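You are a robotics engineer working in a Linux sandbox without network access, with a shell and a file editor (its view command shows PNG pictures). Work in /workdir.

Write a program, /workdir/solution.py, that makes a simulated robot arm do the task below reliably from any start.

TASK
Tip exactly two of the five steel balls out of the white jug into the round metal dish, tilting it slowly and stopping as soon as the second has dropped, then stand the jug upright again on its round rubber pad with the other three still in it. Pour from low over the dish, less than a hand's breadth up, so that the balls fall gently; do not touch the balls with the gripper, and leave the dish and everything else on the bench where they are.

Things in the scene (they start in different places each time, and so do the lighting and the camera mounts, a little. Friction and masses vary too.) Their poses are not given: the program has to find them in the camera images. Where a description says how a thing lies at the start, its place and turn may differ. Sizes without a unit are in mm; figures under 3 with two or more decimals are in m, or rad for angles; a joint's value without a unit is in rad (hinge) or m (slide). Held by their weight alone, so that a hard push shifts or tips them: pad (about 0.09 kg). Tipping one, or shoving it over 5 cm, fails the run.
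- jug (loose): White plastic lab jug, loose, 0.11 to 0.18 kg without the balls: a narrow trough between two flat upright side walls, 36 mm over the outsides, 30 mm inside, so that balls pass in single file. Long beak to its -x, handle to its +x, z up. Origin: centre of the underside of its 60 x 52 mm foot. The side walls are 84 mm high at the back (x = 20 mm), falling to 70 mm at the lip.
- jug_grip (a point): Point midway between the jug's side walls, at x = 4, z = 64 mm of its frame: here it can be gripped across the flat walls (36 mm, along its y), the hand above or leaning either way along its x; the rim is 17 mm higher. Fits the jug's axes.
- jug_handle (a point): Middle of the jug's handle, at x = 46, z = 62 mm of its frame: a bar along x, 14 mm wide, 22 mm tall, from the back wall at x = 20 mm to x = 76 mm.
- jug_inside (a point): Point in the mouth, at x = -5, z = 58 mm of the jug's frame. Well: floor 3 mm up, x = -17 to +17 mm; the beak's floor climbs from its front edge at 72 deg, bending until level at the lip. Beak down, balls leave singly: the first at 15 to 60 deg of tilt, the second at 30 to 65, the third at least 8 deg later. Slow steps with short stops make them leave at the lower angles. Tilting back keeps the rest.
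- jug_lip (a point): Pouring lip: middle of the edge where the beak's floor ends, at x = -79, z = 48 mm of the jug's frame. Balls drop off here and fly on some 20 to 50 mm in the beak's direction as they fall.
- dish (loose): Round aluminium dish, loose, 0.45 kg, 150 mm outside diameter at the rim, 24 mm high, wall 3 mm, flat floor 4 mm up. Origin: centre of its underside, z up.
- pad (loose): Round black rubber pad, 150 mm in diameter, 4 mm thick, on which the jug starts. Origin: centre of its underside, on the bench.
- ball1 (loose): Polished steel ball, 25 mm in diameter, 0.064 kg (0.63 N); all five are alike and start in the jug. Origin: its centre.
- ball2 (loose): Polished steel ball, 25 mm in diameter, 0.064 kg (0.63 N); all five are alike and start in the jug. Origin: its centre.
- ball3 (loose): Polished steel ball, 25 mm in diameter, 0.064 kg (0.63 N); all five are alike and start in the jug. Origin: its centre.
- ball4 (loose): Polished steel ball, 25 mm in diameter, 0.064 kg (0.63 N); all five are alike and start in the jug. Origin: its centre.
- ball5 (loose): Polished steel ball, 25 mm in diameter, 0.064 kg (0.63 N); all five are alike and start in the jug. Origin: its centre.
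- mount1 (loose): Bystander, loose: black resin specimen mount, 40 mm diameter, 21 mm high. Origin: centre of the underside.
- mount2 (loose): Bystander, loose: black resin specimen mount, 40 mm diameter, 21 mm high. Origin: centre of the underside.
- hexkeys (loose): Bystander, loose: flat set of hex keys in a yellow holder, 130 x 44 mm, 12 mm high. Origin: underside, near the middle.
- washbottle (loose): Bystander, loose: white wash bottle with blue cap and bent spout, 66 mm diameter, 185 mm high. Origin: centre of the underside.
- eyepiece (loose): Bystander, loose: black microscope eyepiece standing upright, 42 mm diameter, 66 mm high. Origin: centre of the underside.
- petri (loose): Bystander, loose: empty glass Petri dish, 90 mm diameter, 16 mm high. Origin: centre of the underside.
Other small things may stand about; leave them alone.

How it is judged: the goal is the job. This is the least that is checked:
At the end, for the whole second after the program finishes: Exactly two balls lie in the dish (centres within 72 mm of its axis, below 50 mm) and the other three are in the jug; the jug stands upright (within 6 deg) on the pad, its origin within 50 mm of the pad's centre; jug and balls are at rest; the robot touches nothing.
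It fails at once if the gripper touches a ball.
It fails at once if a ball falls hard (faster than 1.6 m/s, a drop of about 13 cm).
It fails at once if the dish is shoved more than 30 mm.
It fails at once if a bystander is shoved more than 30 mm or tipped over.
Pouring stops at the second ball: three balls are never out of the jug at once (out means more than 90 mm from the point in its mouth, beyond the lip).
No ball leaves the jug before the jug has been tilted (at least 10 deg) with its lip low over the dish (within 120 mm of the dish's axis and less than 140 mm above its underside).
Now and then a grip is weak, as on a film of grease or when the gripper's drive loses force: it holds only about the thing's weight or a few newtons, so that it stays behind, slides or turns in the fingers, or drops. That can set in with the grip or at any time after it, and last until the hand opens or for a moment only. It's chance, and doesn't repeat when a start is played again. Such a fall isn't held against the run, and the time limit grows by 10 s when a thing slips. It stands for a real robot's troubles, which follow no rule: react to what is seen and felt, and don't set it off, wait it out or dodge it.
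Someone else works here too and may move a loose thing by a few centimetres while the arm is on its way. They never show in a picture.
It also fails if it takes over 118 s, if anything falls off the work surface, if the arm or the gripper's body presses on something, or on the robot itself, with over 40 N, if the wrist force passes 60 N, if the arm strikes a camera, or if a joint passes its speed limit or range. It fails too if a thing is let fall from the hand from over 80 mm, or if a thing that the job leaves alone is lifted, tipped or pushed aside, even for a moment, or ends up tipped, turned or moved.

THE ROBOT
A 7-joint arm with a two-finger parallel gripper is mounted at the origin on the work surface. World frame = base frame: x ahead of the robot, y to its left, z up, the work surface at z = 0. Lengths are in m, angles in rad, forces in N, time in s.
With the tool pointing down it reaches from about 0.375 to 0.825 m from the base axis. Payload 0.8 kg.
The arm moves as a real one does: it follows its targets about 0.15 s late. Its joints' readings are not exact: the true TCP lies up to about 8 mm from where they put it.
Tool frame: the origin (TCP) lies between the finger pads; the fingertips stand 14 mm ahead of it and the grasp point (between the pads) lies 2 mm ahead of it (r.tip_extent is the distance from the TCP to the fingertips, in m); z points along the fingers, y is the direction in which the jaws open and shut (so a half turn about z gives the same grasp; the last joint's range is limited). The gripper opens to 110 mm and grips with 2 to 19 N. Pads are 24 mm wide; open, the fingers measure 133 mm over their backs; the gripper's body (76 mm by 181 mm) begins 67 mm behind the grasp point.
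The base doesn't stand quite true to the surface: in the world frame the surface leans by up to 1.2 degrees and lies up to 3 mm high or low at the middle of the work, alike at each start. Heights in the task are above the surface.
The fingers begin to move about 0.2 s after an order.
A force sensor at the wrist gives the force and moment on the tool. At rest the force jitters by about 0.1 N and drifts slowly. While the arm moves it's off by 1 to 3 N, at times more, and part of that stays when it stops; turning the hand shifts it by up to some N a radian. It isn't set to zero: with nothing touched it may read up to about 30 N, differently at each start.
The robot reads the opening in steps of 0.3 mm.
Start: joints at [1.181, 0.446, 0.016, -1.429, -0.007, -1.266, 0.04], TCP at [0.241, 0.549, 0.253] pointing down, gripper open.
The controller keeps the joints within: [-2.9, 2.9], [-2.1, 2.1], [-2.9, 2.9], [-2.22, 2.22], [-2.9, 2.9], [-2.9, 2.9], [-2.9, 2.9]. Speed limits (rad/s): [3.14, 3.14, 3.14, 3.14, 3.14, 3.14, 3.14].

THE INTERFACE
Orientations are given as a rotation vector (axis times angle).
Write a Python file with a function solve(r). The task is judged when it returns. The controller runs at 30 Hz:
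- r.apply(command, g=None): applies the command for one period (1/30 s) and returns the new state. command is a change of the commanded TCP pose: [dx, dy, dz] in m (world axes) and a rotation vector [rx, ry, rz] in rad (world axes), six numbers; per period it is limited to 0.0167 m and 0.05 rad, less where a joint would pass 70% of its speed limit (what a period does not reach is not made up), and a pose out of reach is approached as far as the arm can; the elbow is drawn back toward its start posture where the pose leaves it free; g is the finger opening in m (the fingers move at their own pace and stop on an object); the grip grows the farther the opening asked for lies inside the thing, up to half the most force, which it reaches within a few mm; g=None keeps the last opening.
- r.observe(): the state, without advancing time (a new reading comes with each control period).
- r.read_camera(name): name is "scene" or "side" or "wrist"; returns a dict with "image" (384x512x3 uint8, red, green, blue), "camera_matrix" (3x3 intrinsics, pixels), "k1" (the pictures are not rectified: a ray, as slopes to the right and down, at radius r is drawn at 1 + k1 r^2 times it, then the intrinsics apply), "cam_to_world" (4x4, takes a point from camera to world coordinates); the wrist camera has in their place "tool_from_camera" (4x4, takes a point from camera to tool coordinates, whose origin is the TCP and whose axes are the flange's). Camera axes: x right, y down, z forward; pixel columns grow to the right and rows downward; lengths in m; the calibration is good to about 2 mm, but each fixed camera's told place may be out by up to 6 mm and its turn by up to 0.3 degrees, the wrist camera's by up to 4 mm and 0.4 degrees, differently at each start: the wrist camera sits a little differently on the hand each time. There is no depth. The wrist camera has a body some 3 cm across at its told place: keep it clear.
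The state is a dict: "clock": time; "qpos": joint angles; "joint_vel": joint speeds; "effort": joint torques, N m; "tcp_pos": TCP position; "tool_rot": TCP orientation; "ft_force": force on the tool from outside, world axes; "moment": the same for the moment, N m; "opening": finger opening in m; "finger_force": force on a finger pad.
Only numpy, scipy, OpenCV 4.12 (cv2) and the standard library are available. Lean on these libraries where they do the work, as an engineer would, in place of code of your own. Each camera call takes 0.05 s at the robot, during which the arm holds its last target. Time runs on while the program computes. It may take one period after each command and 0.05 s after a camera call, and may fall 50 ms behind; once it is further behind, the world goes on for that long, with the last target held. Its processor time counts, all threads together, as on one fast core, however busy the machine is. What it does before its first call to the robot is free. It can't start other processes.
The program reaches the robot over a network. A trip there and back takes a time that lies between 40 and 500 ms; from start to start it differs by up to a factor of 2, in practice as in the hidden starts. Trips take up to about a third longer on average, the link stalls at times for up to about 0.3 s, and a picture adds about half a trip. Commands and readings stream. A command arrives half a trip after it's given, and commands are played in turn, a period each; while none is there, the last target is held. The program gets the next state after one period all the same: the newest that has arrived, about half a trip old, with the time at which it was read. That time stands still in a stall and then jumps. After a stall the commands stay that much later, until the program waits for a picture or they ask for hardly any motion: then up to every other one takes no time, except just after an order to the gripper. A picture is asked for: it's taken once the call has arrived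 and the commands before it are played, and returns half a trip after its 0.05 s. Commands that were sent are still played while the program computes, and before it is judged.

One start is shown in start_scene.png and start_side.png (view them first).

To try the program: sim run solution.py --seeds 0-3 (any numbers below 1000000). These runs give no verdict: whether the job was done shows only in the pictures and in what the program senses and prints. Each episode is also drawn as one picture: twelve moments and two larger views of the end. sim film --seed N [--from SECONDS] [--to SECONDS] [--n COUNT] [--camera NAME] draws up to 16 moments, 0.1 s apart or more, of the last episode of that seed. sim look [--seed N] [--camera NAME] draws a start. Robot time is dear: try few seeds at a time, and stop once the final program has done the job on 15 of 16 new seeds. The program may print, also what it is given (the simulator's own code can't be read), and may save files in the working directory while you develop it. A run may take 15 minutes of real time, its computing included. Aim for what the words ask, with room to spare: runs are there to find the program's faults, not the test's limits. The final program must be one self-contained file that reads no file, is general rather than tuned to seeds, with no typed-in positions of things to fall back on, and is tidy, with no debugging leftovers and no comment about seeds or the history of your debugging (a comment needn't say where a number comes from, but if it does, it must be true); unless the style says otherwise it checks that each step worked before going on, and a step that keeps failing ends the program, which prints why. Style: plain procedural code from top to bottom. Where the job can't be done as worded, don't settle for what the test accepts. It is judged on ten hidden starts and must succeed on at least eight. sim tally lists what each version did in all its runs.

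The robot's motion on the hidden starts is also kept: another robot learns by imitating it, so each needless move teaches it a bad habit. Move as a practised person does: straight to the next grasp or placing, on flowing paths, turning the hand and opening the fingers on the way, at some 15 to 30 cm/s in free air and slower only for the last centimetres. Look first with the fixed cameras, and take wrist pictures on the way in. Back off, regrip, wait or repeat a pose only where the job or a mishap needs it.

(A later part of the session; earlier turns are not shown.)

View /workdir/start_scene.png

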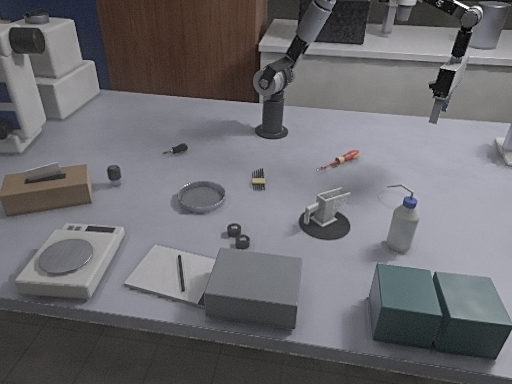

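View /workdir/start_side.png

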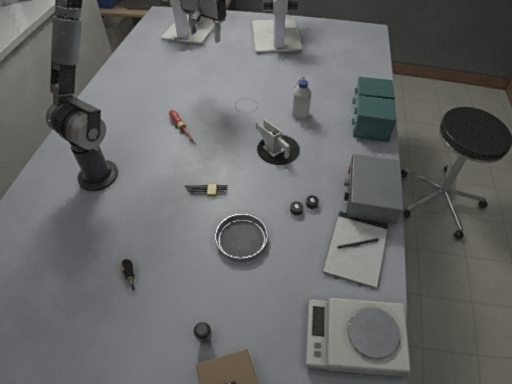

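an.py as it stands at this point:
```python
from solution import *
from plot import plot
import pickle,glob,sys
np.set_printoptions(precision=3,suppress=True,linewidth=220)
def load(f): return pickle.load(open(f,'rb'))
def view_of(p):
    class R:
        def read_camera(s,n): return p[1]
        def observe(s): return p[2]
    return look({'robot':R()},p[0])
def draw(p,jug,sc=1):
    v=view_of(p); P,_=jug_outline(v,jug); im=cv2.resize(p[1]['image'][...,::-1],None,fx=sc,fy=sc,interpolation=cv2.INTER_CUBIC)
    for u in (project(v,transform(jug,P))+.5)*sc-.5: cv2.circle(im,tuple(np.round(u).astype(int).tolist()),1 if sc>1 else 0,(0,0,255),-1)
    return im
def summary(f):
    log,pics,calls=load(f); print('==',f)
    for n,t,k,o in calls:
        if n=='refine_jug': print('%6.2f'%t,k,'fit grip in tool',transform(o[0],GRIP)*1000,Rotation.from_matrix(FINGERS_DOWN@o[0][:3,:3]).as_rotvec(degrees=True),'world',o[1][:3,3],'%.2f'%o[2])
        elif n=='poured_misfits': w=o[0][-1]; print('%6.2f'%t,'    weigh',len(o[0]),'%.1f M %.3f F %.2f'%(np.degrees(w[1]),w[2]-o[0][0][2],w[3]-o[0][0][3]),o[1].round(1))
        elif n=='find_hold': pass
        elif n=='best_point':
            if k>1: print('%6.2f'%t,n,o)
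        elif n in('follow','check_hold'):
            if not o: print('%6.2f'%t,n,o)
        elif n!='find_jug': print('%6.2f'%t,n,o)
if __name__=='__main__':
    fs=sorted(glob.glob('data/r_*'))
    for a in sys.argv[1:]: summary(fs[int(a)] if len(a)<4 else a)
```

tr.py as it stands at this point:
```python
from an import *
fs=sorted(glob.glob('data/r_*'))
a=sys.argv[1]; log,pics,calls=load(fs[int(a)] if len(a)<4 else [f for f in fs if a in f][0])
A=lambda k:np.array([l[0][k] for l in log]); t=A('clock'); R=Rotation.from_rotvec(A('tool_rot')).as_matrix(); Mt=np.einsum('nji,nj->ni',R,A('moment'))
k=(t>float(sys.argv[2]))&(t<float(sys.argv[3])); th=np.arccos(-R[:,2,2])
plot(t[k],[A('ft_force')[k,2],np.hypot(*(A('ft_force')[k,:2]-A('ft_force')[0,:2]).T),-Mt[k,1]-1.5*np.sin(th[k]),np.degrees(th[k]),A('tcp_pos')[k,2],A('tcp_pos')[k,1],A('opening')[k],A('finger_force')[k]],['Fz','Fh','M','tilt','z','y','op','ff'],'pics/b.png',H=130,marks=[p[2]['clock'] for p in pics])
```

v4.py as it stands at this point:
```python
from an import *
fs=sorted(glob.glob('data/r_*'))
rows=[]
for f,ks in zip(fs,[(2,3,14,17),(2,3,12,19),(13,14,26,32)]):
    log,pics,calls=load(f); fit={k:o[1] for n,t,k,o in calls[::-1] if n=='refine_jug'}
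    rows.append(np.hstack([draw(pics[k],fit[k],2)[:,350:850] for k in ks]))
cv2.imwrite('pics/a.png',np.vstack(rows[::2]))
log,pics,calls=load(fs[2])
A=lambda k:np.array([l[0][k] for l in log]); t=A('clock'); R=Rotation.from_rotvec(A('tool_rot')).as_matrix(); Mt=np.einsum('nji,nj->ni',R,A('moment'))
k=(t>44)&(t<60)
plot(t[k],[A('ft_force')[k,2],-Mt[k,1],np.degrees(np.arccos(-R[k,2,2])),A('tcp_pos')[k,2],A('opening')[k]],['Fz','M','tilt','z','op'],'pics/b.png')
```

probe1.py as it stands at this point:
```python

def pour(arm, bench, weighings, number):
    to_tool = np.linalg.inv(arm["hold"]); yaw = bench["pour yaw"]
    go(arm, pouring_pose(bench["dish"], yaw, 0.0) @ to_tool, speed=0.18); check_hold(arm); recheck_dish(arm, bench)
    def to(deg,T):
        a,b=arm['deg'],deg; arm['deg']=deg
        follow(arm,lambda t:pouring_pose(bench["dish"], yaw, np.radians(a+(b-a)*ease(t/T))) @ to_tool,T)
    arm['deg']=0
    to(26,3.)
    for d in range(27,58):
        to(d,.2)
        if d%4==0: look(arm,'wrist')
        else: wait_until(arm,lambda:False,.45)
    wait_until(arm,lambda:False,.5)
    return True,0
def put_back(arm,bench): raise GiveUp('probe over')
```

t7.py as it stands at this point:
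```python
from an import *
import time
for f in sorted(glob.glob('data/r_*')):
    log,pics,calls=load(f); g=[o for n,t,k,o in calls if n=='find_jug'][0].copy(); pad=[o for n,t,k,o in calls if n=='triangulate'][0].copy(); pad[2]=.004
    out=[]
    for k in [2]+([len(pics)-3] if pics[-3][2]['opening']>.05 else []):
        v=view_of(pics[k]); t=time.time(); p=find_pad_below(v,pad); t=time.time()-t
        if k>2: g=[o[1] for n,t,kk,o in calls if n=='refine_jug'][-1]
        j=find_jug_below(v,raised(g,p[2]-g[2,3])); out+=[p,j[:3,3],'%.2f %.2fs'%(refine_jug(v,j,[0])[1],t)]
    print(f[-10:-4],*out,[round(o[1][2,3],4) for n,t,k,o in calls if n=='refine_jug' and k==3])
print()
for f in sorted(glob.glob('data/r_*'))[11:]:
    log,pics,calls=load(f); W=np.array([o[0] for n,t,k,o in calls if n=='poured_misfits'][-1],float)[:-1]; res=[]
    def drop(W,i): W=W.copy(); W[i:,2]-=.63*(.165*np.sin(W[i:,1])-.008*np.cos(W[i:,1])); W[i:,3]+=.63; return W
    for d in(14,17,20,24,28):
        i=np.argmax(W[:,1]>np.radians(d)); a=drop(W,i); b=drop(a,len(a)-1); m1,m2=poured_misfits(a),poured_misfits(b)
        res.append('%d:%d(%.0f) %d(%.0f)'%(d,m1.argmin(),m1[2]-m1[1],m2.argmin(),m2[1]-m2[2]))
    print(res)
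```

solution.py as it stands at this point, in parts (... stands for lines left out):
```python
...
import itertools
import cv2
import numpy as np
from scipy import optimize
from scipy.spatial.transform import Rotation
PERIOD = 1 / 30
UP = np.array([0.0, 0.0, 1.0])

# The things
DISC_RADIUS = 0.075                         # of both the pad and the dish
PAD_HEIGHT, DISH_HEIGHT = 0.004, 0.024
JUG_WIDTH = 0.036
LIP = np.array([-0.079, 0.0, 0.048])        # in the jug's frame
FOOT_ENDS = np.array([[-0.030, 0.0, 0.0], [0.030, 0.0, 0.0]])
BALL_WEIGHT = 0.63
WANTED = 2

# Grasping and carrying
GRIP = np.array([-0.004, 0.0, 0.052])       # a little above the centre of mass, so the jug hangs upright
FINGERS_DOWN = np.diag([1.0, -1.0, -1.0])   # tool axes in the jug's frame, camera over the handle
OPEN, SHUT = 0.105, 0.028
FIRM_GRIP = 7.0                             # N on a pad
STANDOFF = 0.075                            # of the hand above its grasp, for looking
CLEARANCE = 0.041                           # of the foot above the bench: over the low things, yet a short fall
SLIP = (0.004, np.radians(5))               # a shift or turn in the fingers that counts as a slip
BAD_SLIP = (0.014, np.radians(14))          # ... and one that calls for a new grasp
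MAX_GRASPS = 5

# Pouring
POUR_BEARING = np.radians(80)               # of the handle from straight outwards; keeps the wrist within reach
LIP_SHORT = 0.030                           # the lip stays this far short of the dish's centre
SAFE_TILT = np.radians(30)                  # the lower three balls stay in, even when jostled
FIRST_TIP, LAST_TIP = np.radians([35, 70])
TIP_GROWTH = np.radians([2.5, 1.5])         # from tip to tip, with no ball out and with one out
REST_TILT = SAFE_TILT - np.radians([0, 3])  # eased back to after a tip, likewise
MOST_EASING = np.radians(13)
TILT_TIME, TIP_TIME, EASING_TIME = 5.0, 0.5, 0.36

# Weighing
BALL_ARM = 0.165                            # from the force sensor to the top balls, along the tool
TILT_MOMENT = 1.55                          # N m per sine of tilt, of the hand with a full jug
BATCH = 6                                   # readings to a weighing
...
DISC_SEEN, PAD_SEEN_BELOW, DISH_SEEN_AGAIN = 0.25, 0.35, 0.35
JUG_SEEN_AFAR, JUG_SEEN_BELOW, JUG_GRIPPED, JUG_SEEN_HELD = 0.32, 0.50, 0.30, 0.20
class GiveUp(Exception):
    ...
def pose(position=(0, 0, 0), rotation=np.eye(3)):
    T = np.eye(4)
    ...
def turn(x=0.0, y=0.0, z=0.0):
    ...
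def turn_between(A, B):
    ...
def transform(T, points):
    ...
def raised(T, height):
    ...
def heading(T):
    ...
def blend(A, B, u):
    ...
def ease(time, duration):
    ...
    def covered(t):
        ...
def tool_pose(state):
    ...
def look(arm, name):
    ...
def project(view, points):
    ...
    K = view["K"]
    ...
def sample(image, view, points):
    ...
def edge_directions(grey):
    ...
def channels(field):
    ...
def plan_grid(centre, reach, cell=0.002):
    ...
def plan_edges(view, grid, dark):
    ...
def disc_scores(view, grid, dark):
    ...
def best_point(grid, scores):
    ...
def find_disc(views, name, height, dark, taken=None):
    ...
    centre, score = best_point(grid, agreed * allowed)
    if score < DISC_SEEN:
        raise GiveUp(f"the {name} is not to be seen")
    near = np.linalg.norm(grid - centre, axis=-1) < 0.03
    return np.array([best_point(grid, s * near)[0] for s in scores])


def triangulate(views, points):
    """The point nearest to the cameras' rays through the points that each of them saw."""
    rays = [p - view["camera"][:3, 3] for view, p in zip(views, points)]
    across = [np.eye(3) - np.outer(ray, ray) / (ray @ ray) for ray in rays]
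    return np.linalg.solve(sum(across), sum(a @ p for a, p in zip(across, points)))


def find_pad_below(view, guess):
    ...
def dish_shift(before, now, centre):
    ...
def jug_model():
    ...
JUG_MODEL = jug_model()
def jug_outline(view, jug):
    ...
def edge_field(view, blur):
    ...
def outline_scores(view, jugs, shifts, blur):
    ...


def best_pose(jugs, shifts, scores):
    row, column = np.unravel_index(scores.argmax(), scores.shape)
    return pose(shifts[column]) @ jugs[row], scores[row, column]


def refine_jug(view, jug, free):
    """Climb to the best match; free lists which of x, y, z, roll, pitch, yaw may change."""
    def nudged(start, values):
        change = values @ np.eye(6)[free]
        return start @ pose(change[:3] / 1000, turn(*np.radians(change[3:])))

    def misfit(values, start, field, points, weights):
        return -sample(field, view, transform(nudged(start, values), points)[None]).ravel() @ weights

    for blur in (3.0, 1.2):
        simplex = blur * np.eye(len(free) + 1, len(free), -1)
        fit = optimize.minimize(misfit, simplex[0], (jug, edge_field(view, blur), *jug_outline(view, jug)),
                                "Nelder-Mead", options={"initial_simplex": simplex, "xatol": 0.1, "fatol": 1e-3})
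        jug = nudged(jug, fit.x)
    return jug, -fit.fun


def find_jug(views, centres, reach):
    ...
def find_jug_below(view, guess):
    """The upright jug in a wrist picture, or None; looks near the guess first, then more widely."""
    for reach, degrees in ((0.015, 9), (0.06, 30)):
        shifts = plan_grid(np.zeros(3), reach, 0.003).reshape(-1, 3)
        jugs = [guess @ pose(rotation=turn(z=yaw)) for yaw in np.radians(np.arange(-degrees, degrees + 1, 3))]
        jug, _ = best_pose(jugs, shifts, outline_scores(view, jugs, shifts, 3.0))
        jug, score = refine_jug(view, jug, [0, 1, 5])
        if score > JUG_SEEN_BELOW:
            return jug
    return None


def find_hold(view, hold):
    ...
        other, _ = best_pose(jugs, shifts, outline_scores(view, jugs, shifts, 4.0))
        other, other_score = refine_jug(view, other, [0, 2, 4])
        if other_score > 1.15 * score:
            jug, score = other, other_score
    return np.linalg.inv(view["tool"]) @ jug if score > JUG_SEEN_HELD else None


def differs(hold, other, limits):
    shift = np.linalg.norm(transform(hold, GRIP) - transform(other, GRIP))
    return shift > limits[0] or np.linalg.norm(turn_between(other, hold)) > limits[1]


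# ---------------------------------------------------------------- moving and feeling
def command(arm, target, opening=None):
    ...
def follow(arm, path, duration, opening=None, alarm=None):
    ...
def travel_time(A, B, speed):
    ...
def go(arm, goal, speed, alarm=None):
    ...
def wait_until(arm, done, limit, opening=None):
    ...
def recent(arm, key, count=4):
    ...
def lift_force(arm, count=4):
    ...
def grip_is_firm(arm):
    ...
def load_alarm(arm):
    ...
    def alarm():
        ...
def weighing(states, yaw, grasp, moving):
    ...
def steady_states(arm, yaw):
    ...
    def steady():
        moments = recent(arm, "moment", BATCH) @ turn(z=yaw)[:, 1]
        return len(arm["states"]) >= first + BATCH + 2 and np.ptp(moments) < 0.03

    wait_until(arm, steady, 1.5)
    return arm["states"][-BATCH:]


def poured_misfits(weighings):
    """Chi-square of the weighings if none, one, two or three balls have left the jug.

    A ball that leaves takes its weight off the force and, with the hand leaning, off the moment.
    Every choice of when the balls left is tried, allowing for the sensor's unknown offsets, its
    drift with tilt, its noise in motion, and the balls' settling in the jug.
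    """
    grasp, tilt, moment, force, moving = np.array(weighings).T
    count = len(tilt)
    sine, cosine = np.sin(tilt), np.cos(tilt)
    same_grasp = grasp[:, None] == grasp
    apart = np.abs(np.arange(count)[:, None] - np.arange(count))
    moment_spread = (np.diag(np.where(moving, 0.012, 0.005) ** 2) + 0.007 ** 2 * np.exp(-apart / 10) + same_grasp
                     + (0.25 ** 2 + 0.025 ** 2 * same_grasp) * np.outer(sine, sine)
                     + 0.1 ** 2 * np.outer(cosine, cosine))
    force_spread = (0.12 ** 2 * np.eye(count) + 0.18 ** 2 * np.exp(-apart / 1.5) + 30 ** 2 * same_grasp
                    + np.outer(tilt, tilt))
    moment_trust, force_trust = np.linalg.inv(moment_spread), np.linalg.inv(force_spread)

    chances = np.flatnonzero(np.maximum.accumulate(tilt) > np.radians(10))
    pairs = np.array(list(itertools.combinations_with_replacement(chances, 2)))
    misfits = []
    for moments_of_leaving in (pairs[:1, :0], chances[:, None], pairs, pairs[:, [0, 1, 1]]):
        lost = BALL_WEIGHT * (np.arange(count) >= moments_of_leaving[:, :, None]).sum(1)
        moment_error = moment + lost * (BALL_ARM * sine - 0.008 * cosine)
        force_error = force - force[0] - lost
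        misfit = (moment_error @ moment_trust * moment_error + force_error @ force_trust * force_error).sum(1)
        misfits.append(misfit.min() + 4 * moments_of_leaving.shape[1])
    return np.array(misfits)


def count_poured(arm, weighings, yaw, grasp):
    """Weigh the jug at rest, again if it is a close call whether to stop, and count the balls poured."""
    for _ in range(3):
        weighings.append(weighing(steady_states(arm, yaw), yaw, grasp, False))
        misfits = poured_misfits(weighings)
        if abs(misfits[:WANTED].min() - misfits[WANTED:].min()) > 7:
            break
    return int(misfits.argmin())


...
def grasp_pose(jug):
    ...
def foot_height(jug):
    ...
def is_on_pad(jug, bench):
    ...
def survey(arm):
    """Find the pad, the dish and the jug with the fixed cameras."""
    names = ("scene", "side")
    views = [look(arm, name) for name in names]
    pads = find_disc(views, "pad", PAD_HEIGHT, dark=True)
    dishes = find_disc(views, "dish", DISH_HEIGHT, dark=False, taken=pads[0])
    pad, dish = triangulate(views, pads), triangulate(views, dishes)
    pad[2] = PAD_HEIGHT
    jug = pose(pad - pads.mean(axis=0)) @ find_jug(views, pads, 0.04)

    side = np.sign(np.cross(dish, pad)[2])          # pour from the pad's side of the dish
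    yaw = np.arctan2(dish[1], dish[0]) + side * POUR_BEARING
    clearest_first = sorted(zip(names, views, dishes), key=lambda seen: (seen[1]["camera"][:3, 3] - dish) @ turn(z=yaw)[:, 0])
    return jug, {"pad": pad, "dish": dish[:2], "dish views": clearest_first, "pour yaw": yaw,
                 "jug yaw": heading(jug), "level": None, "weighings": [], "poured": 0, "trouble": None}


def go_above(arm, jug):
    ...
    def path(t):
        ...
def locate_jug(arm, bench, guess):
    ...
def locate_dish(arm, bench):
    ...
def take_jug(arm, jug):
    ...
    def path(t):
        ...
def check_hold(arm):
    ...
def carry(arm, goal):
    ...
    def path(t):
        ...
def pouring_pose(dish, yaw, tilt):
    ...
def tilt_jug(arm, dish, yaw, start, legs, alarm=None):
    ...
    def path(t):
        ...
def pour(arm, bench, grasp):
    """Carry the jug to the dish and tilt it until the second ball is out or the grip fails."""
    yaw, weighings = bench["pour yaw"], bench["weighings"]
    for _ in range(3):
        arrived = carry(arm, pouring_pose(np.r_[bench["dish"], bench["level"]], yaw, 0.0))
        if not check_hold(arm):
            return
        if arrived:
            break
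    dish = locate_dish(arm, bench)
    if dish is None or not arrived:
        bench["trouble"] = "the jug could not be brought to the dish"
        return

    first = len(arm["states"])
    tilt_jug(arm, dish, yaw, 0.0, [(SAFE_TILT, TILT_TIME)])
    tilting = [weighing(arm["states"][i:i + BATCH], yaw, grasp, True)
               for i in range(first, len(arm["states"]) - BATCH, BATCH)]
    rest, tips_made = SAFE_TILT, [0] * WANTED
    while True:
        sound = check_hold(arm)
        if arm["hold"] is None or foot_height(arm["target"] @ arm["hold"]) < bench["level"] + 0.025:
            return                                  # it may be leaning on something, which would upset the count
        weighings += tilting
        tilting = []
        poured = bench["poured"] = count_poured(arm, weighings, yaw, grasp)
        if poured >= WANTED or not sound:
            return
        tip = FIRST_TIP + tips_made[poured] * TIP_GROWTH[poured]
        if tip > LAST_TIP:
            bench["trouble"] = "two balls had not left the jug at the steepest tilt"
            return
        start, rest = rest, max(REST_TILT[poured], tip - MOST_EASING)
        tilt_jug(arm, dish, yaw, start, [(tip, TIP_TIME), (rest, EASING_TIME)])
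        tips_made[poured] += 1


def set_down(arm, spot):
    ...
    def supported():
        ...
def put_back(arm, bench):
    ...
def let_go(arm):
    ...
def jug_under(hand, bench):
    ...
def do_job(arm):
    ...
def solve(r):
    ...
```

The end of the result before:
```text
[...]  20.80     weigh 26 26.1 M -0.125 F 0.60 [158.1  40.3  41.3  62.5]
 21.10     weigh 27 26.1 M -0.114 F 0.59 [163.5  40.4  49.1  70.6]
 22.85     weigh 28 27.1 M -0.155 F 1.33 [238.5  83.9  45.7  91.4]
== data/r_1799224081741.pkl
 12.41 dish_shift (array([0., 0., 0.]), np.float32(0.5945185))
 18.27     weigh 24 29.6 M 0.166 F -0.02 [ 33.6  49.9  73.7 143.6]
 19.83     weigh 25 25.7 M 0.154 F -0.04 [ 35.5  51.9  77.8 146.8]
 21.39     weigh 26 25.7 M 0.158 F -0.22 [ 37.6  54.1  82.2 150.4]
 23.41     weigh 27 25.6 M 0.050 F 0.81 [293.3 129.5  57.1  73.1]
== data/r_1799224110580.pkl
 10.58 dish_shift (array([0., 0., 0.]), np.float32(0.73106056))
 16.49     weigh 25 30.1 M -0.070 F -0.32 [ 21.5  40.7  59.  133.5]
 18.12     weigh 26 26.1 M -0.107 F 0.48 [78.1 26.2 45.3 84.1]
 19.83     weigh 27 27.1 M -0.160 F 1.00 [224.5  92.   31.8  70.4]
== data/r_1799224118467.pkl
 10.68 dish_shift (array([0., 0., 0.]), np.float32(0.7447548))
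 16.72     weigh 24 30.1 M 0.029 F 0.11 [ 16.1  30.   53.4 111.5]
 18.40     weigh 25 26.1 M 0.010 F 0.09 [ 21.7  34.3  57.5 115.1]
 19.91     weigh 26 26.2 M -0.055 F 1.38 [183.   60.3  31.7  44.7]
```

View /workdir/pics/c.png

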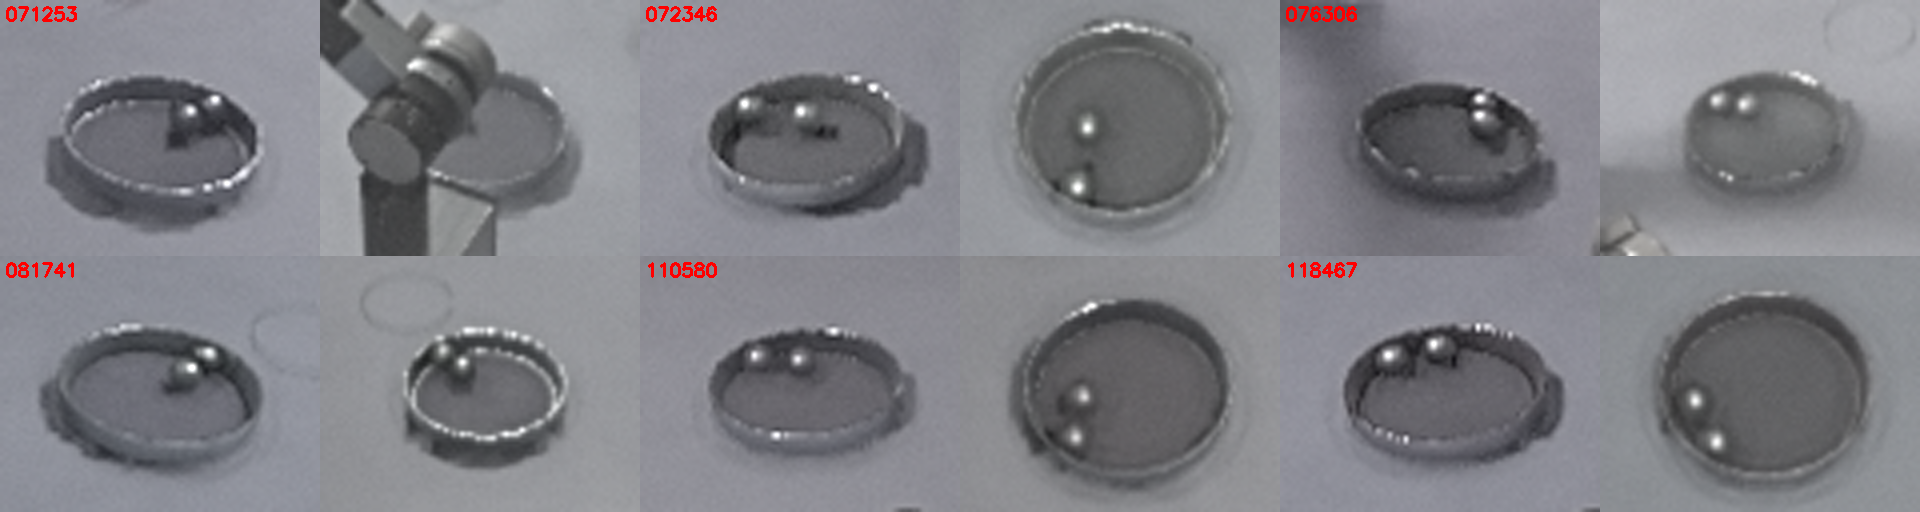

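```bash
cd /workdir; cat > v10.py <<'E'
from an import *
fs=sorted(glob.glob('data/r_*'))
rows=[];P=[]
for f in fs[int(sys.argv[1]):int(sys.argv[2])]:
    log,pics,calls=load(f)
    W=[p for p in pics if p[0]=='wrist' and p[2]['opening']<.05]; tl=[np.degrees(np.arccos(-tool_pose(p[2])[2,2])) for p in W]
    idx=[i for i in range(len(W)) if tl[i]>20]
    if not idx: continue
    idx=[idx[0]-1]+idx[-5:]+[len(W)-1]; t=[]
    for i in idx:
        im=W[i][1]['image'][234:,250:410,::-1].copy(); im=np.clip(im*(130/im.mean()),0,255).astype(np.uint8); cv2.putText(im,'%.1f'%tl[i],(2,14),0,.5,(0,0,255),1); t.append(im)
    while len(t)<7: t.append(t[0]*0)
    w=np.array([o[0] for n,_,k,o in calls if n=='poured_misfits'][-1],float)
    im=np.full((150,800,3),255,np.uint8); n=min(20,len(w)); c=np.polyfit(np.sin(w[:n,1]),w[:n,2],1); m=w[:,2]-np.polyval(c,np.sin(w[:,1])); F=w[:,3]-w[:n,3].mean()
    for y in(30,70,110): cv2.line(im,(0,y),(800,y),(200,200,200))
    for i in range(len(w)):
        cv2.circle(im,(15+i*20,int(30-m[i]/.047*40)),3,(255,0,0),1 if w[i,4] else -1); cv2.circle(im,(20+i*20,int(30+F[i]/.63*40)),3,(0,0,255),1 if w[i,4] else -1)
    cv2.putText(im,f[-10:-4],(5,140),0,.5,(0,0,0)); rows.append(np.hstack(t+[im]))
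cv2.imwrite('pics/a.png',np.vstack(rows))
E
python3 v10.py 11 25; python3 tr.py 072346 11 24
```

View /workdir/pics/a.png

View /workdir/pics/b.png

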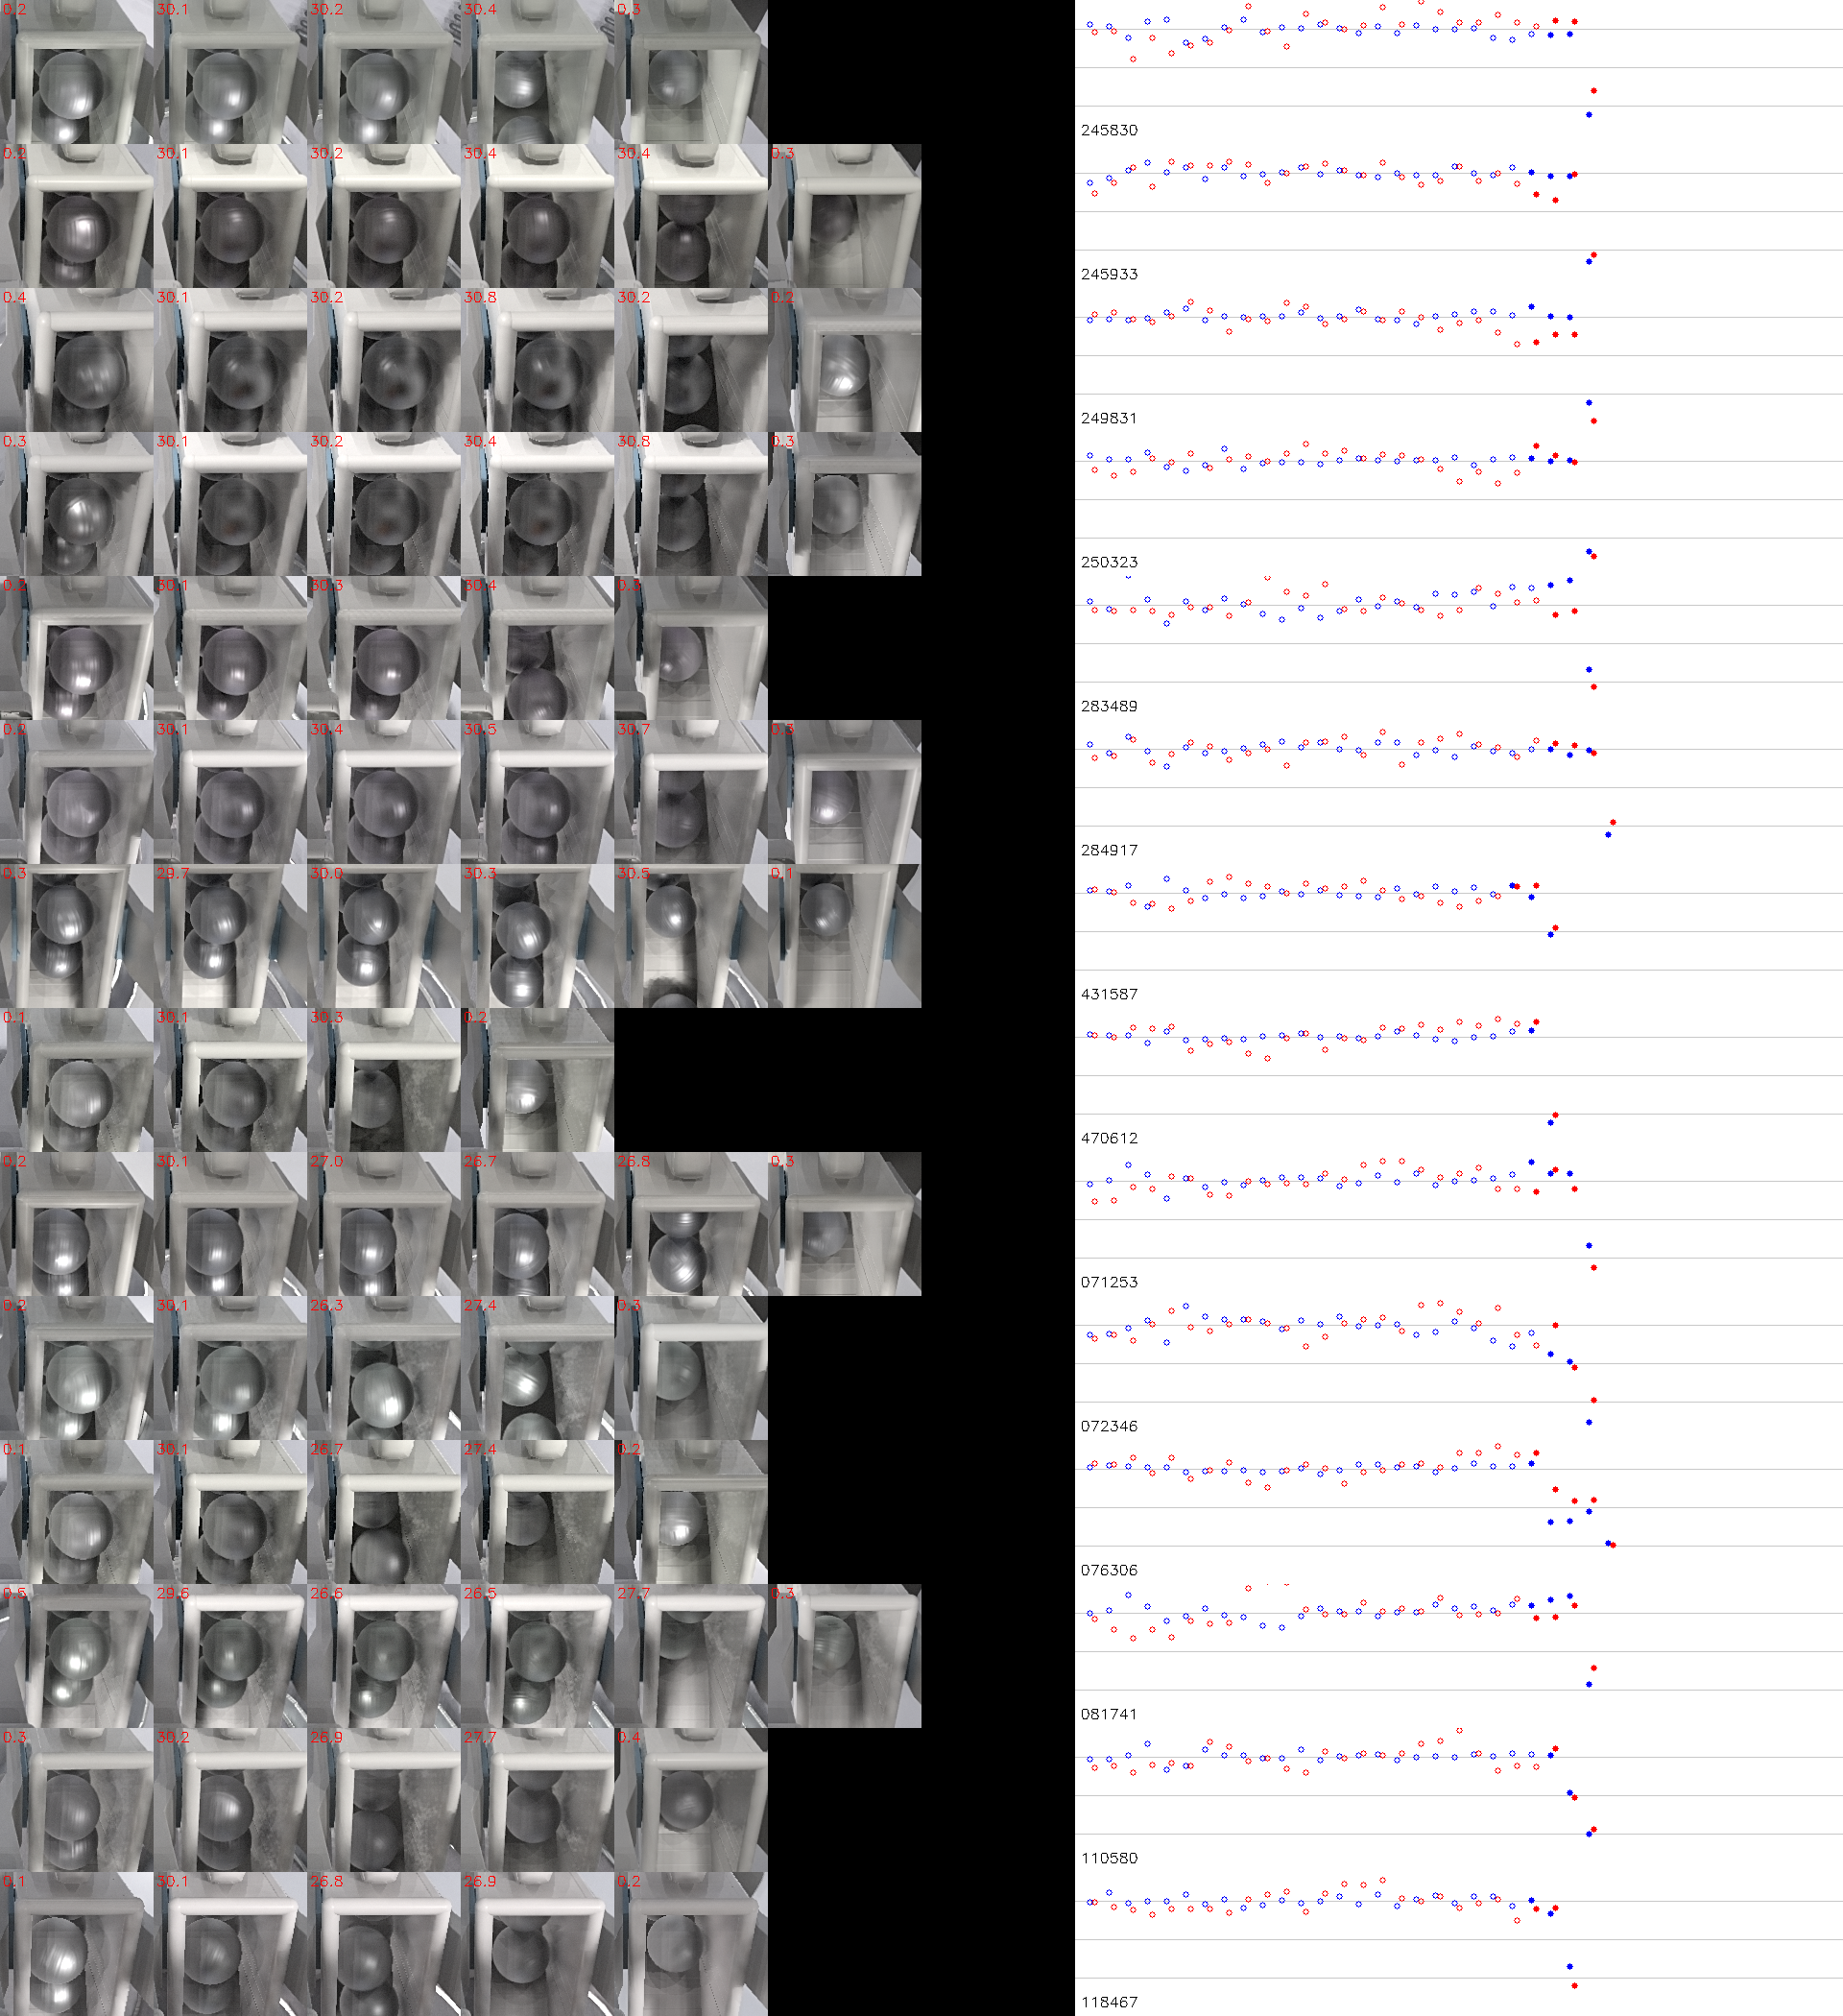

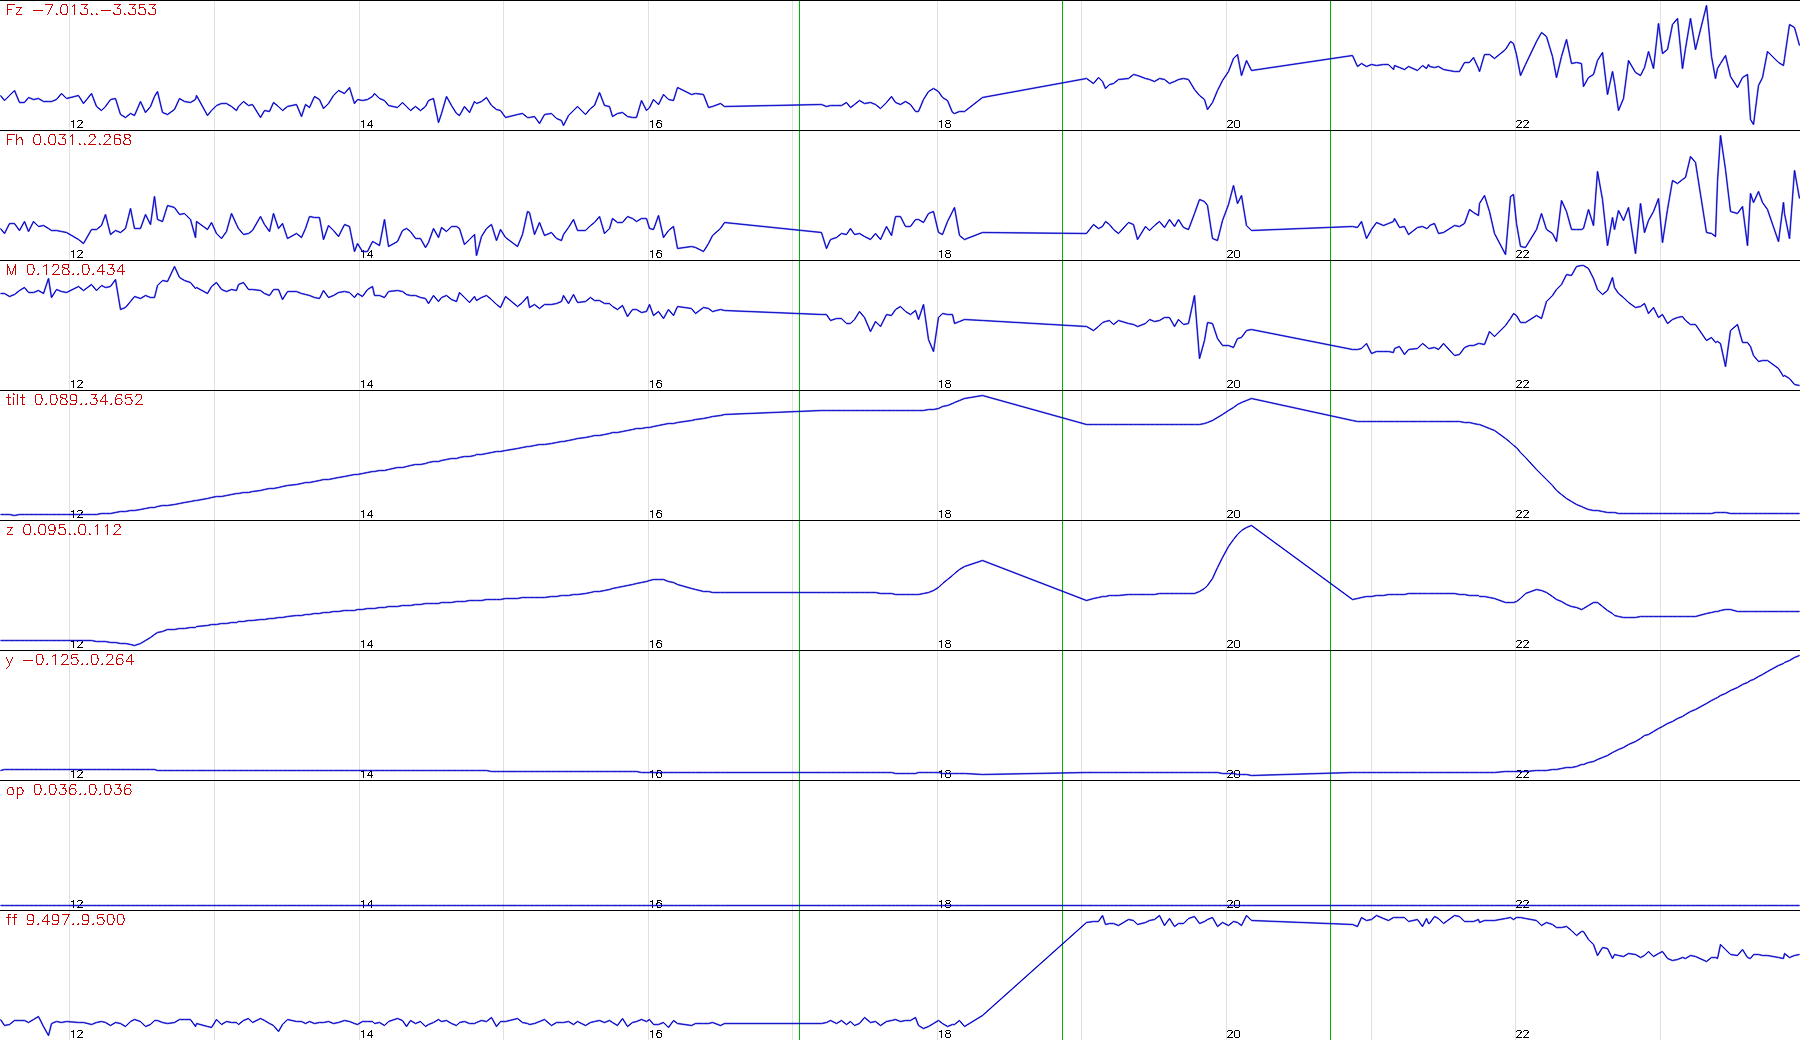

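```bash
cd /workdir; python3 - <<'E'
s=open('solution.py').read()
def rep(a,b):
    global s
    assert s.count(a)==1,(s.count(a),a); s=s.replace(a,b)
def between(a,b,new):
    global s
    i=s.index(a); j=s.index(b,i) if b else len(s); s=s[:i]+new+s[j:]
between('SAFE_TILT = np','MOST_EASING','''SAFE_TILT = np.radians(29)                  # the lower three balls stay in, even when jostled
FIRST_TIP, LAST_TIP = np.radians([35, 70])
TIP_GROWTH = np.radians([2.5, 1.5])         # from tip to tip, with no ball out and with one out
''')
rep("max(REST_TILT[poured], tip","max(SAFE_TILT, tip")
between('    moment_spread =','    force_spread','''    moment_spread = (np.diag(np.where(moving, 0.012, 0.007) ** 2) + 0.009 ** 2 * np.exp(-apart / 15) + same_grasp
                     + (0.25 ** 2 + 0.025 ** 2 * same_grasp) * np.outer(sine, sine)
                     + 0.015 ** 2 * np.exp(-0.5 * ((tilt[:, None] - tilt) / 0.25) ** 2))
''')
between('def count_poured','# -----','''def count_poured(arm, bench, grasp):
    """Weigh the jug at rest and count the balls poured; unless the answer is clear, let them settle first."""
    yaw, earlier = bench["pour yaw"], None
    for _ in range(5):
        latest = weighing(steady_states(arm, yaw), yaw, grasp, False)
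        misfits = poured_misfits(bench["weighings"] + [latest])
        lost = int(misfits.argmin())
        poured = bench["poured before"] + lost
        clear = lost == 0 or poured >= WANTED and misfits[:WANTED - bench["poured before"]].min() > misfits[lost] + 12
        if clear or earlier is not None and abs(latest[2] - earlier[2]) < 0.008:
            break
        earlier = latest
    bench["weighings"].append(latest)
    return poured


''')
rep('count_poured(arm, weighings, yaw, grasp)','count_poured(arm, bench, grasp)')
rep('''    yaw, weighings = bench["pour yaw"], bench["weighings"]''','''    yaw = bench["pour yaw"]''')
rep('        weighings += tilting','        bench["weighings"] += tilting')
rep('"poured": 0, ','"poured": 0, "poured before": 0,\n                 ')
rep('def differs','''def fourth_ball_score(view, jug):
    """How clearly the standing jug shows a ball on the beak's slope, where the fourth of a stack lies."""
    x, y = np.meshgrid(np.arange(-0.006, 0.0041, 0.001), np.arange(-0.003, 0.0031, 0.001))
    centres = transform(jug, FOURTH_BALL + np.c_[x.ravel(), y.ravel(), -0.8 * x.ravel()])
    ray = centres.mean(axis=0) - view["camera"][:3, 3]
    ray /= np.linalg.norm(ray)
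    sideways = np.cross(ray, jug[:3, 0])
    sideways /= np.linalg.norm(sideways)
    angles = np.radians(np.arange(-65, 66, 5))
    spokes = BALL_RADIUS * (np.outer(np.cos(angles), np.cross(ray, sideways)) + np.outer(np.sin(angles), sideways))
    outward = project(view, centres[0] + spokes) - project(view, centres[0])
    outward /= np.linalg.norm(outward, axis=1, keepdims=True)
    edges = sample(edge_field(view, 0.7), view, centres[:, None] + spokes)
    return (edges * channels((outward @ [1, 1j]) ** 2)).sum(2).mean(1).max()


def differs''')
rep("BALL_WEIGHT = 0.63\n","BALL_RADIUS, BALL_WEIGHT = 0.0125, 0.63\nFOURTH_BALL = np.array([-0.034, 0.0, 0.047])\n")
open('solution.py','w').write(s)
E
cat > t8.py <<'E'
from an import *
pos=[];neg=[]
for f in sorted(glob.glob('data/r_*')):
    log,pics,calls=load(f); pad=[o for n,t,k,o in calls if n=='triangulate'][0].copy(); pad[2]=.004
    for k,L in [(2,pos)]+([(len(pics)-3,neg)] if pics[-3][2]['opening']>.05 else []):
        v=view_of(pics[k]); p=find_pad_below(v,pad); g=[o[1] for n,t,kk,o in calls if n=='refine_jug' and kk==k][-1]
        j=find_jug_below(v,raised(g,p[2]-g[2,3])); L.append(fourth_ball_score(v,j))
print(np.sort(pos),np.sort(neg),sep='\n')
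for f in sorted(glob.glob('data/r_*'))[11:]:
    log,pics,calls=load(f); W=np.array([o[0] for n,t,k,o in calls if n=='poured_misfits'][-1],float); i0=np.argmin(W[:,4])
    print(f[-10:-4],[(lambda m:(m-m.min()).round().astype(int).tolist())(poured_misfits(W[:i])) for i in range(i0+1,len(W)+1)],poured_misfits(W).min().round())
    W=W[:i0+1]; W=np.vstack([W,W[-1:]]); res=[]
    def drop(W,i): W=W.copy(); W[i:,2]-=.63*(.165*np.sin(W[i:,1])-.008*np.cos(W[i:,1])); W[i:,3]+=.63; return W
    for d in(15,20,26):
        i=np.argmax(W[:,1]>np.radians(d)); a=drop(W,i); b=drop(a,len(a)-1); m1,m2=poured_misfits(a),poured_misfits(b)
        res.append('%d:%d(%.0f) %d(%.0f)'%(d,m1.argmin(),m1[2]-m1[1],m2.argmin(),m2[1]-m2[2]))
    print('       ',res)
E
export OMP_NUM_THREADS=1 OPENBLAS_NUM_THREADS=1; python3 t8.py
```

```text
[0.363 0.364 0.366 0.371 0.382 0.387 0.425 0.438 0.446 0.46  0.464 0.468 0.476 0.481 0.49  0.494 0.494 0.497 0.503 0.503 0.508 0.516 0.545 0.552 0.618]
[0.075 0.094 0.1   0.134 0.136 0.156 0.156 0.18  0.197 0.234 0.242 0.257 0.273 0.29  0.317 0.371]
245830 [[0, 15, 34, 89], [0, 15, 34, 89], [140, 33, 0, 15]] 39.0
        ['15:1(15) 2(5)', '20:1(15) 2(23)', '26:1(15) 2(27)']
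245933 [[0, 15, 31, 92], [0, 16, 31, 95], [0, 16, 34, 95], [167, 46, 0, 16]] 31.0
        ['15:1(16) 2(17)', '20:1(16) 2(18)', '26:1(16) 2(30)']
249831 [[0, 14, 33, 92], [0, 14, 33, 92], [0, 14, 33, 92], [186, 55, 0, 14]] 28.0
        ['15:1(14) 2(10)', '20:1(14) 2(21)', '26:1(14) 2(29)']
250323 [[0, 14, 29, 87], [0, 14, 29, 87], [0, 14, 29, 87], [201, 63, 0, 13]] 32.0
        ['15:1(15) 2(13)', '20:1(15) 2(24)', '26:1(15) 2(22)']
283489 [[0, 15, 40, 102], [0, 15, 41, 102], [165, 45, 0, 15]] 47.0
        ['15:1(15) 2(10)', '20:1(15) 2(14)', '26:1(15) 2(21)']
284917 [[0, 12, 29, 79], [0, 12, 29, 79], [0, 12, 30, 80], [156, 40, 0, 12]] 35.0
        ['15:1(12) 2(17)', '20:1(12) 2(17)', '26:1(12) 2(27)']
431587 [[0, 15, 38, 94], [0, 15, 38, 94], [37, 0, 15, 50], [348, 169, 60, 0]] 35.0
        ['15:1(15) 2(14)', '20:1(15) 2(19)', '26:1(15) 2(16)']
470612 [[0, 17, 45, 107], [172, 52, 0, 15]] 25.0
        ['15:1(17) 2(6)', '20:1(17) 2(12)', '26:1(17) 2(13)']
071253 [[0, 16, 40, 96], [0, 18, 42, 102], [0, 17, 41, 101], [142, 40, 0, 16]] 36.0
        ['15:1(16) 2(2)', '20:1(16) 2(22)', '26:1(16) 2(21)']
072346 [[0, 5, 14, 65], [10, 0, 12, 58], [120, 34, 0, 9]] 52.0
        ['15:1(5) 2(10)', '20:1(5) 2(17)', '26:1(5) 2(38)']
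076306 [[0, 18, 47, 103], [51, 0, 9, 28], [75, 0, 8, 28], [80, 0, 14, 33], [133, 27, 0, 39]] 36.0
        ['15:1(18) 2(4)', '20:1(18) 2(10)', '26:1(18) 2(15)']
081741 [[0, 15, 30, 89], [0, 15, 32, 94], [0, 15, 33, 95], [141, 40, 0, 14]] 50.0
        ['15:1(15) 2(9)', '20:1(15) 2(14)', '26:1(15) 2(20)']
110580 [[0, 16, 31, 89], [34, 0, 15, 46], [128, 37, 0, 28]] 31.0
        ['15:1(16) 2(9)', '20:1(16) 2(15)', '26:1(16) 2(25)']
118467 [[0, 11, 27, 82], [0, 11, 26, 81], [104, 21, 0, 11]] 28.0
        ['15:1(11) 2(10)', '20:1(11) 2(22)', '26:1(11) 2(29)']
```

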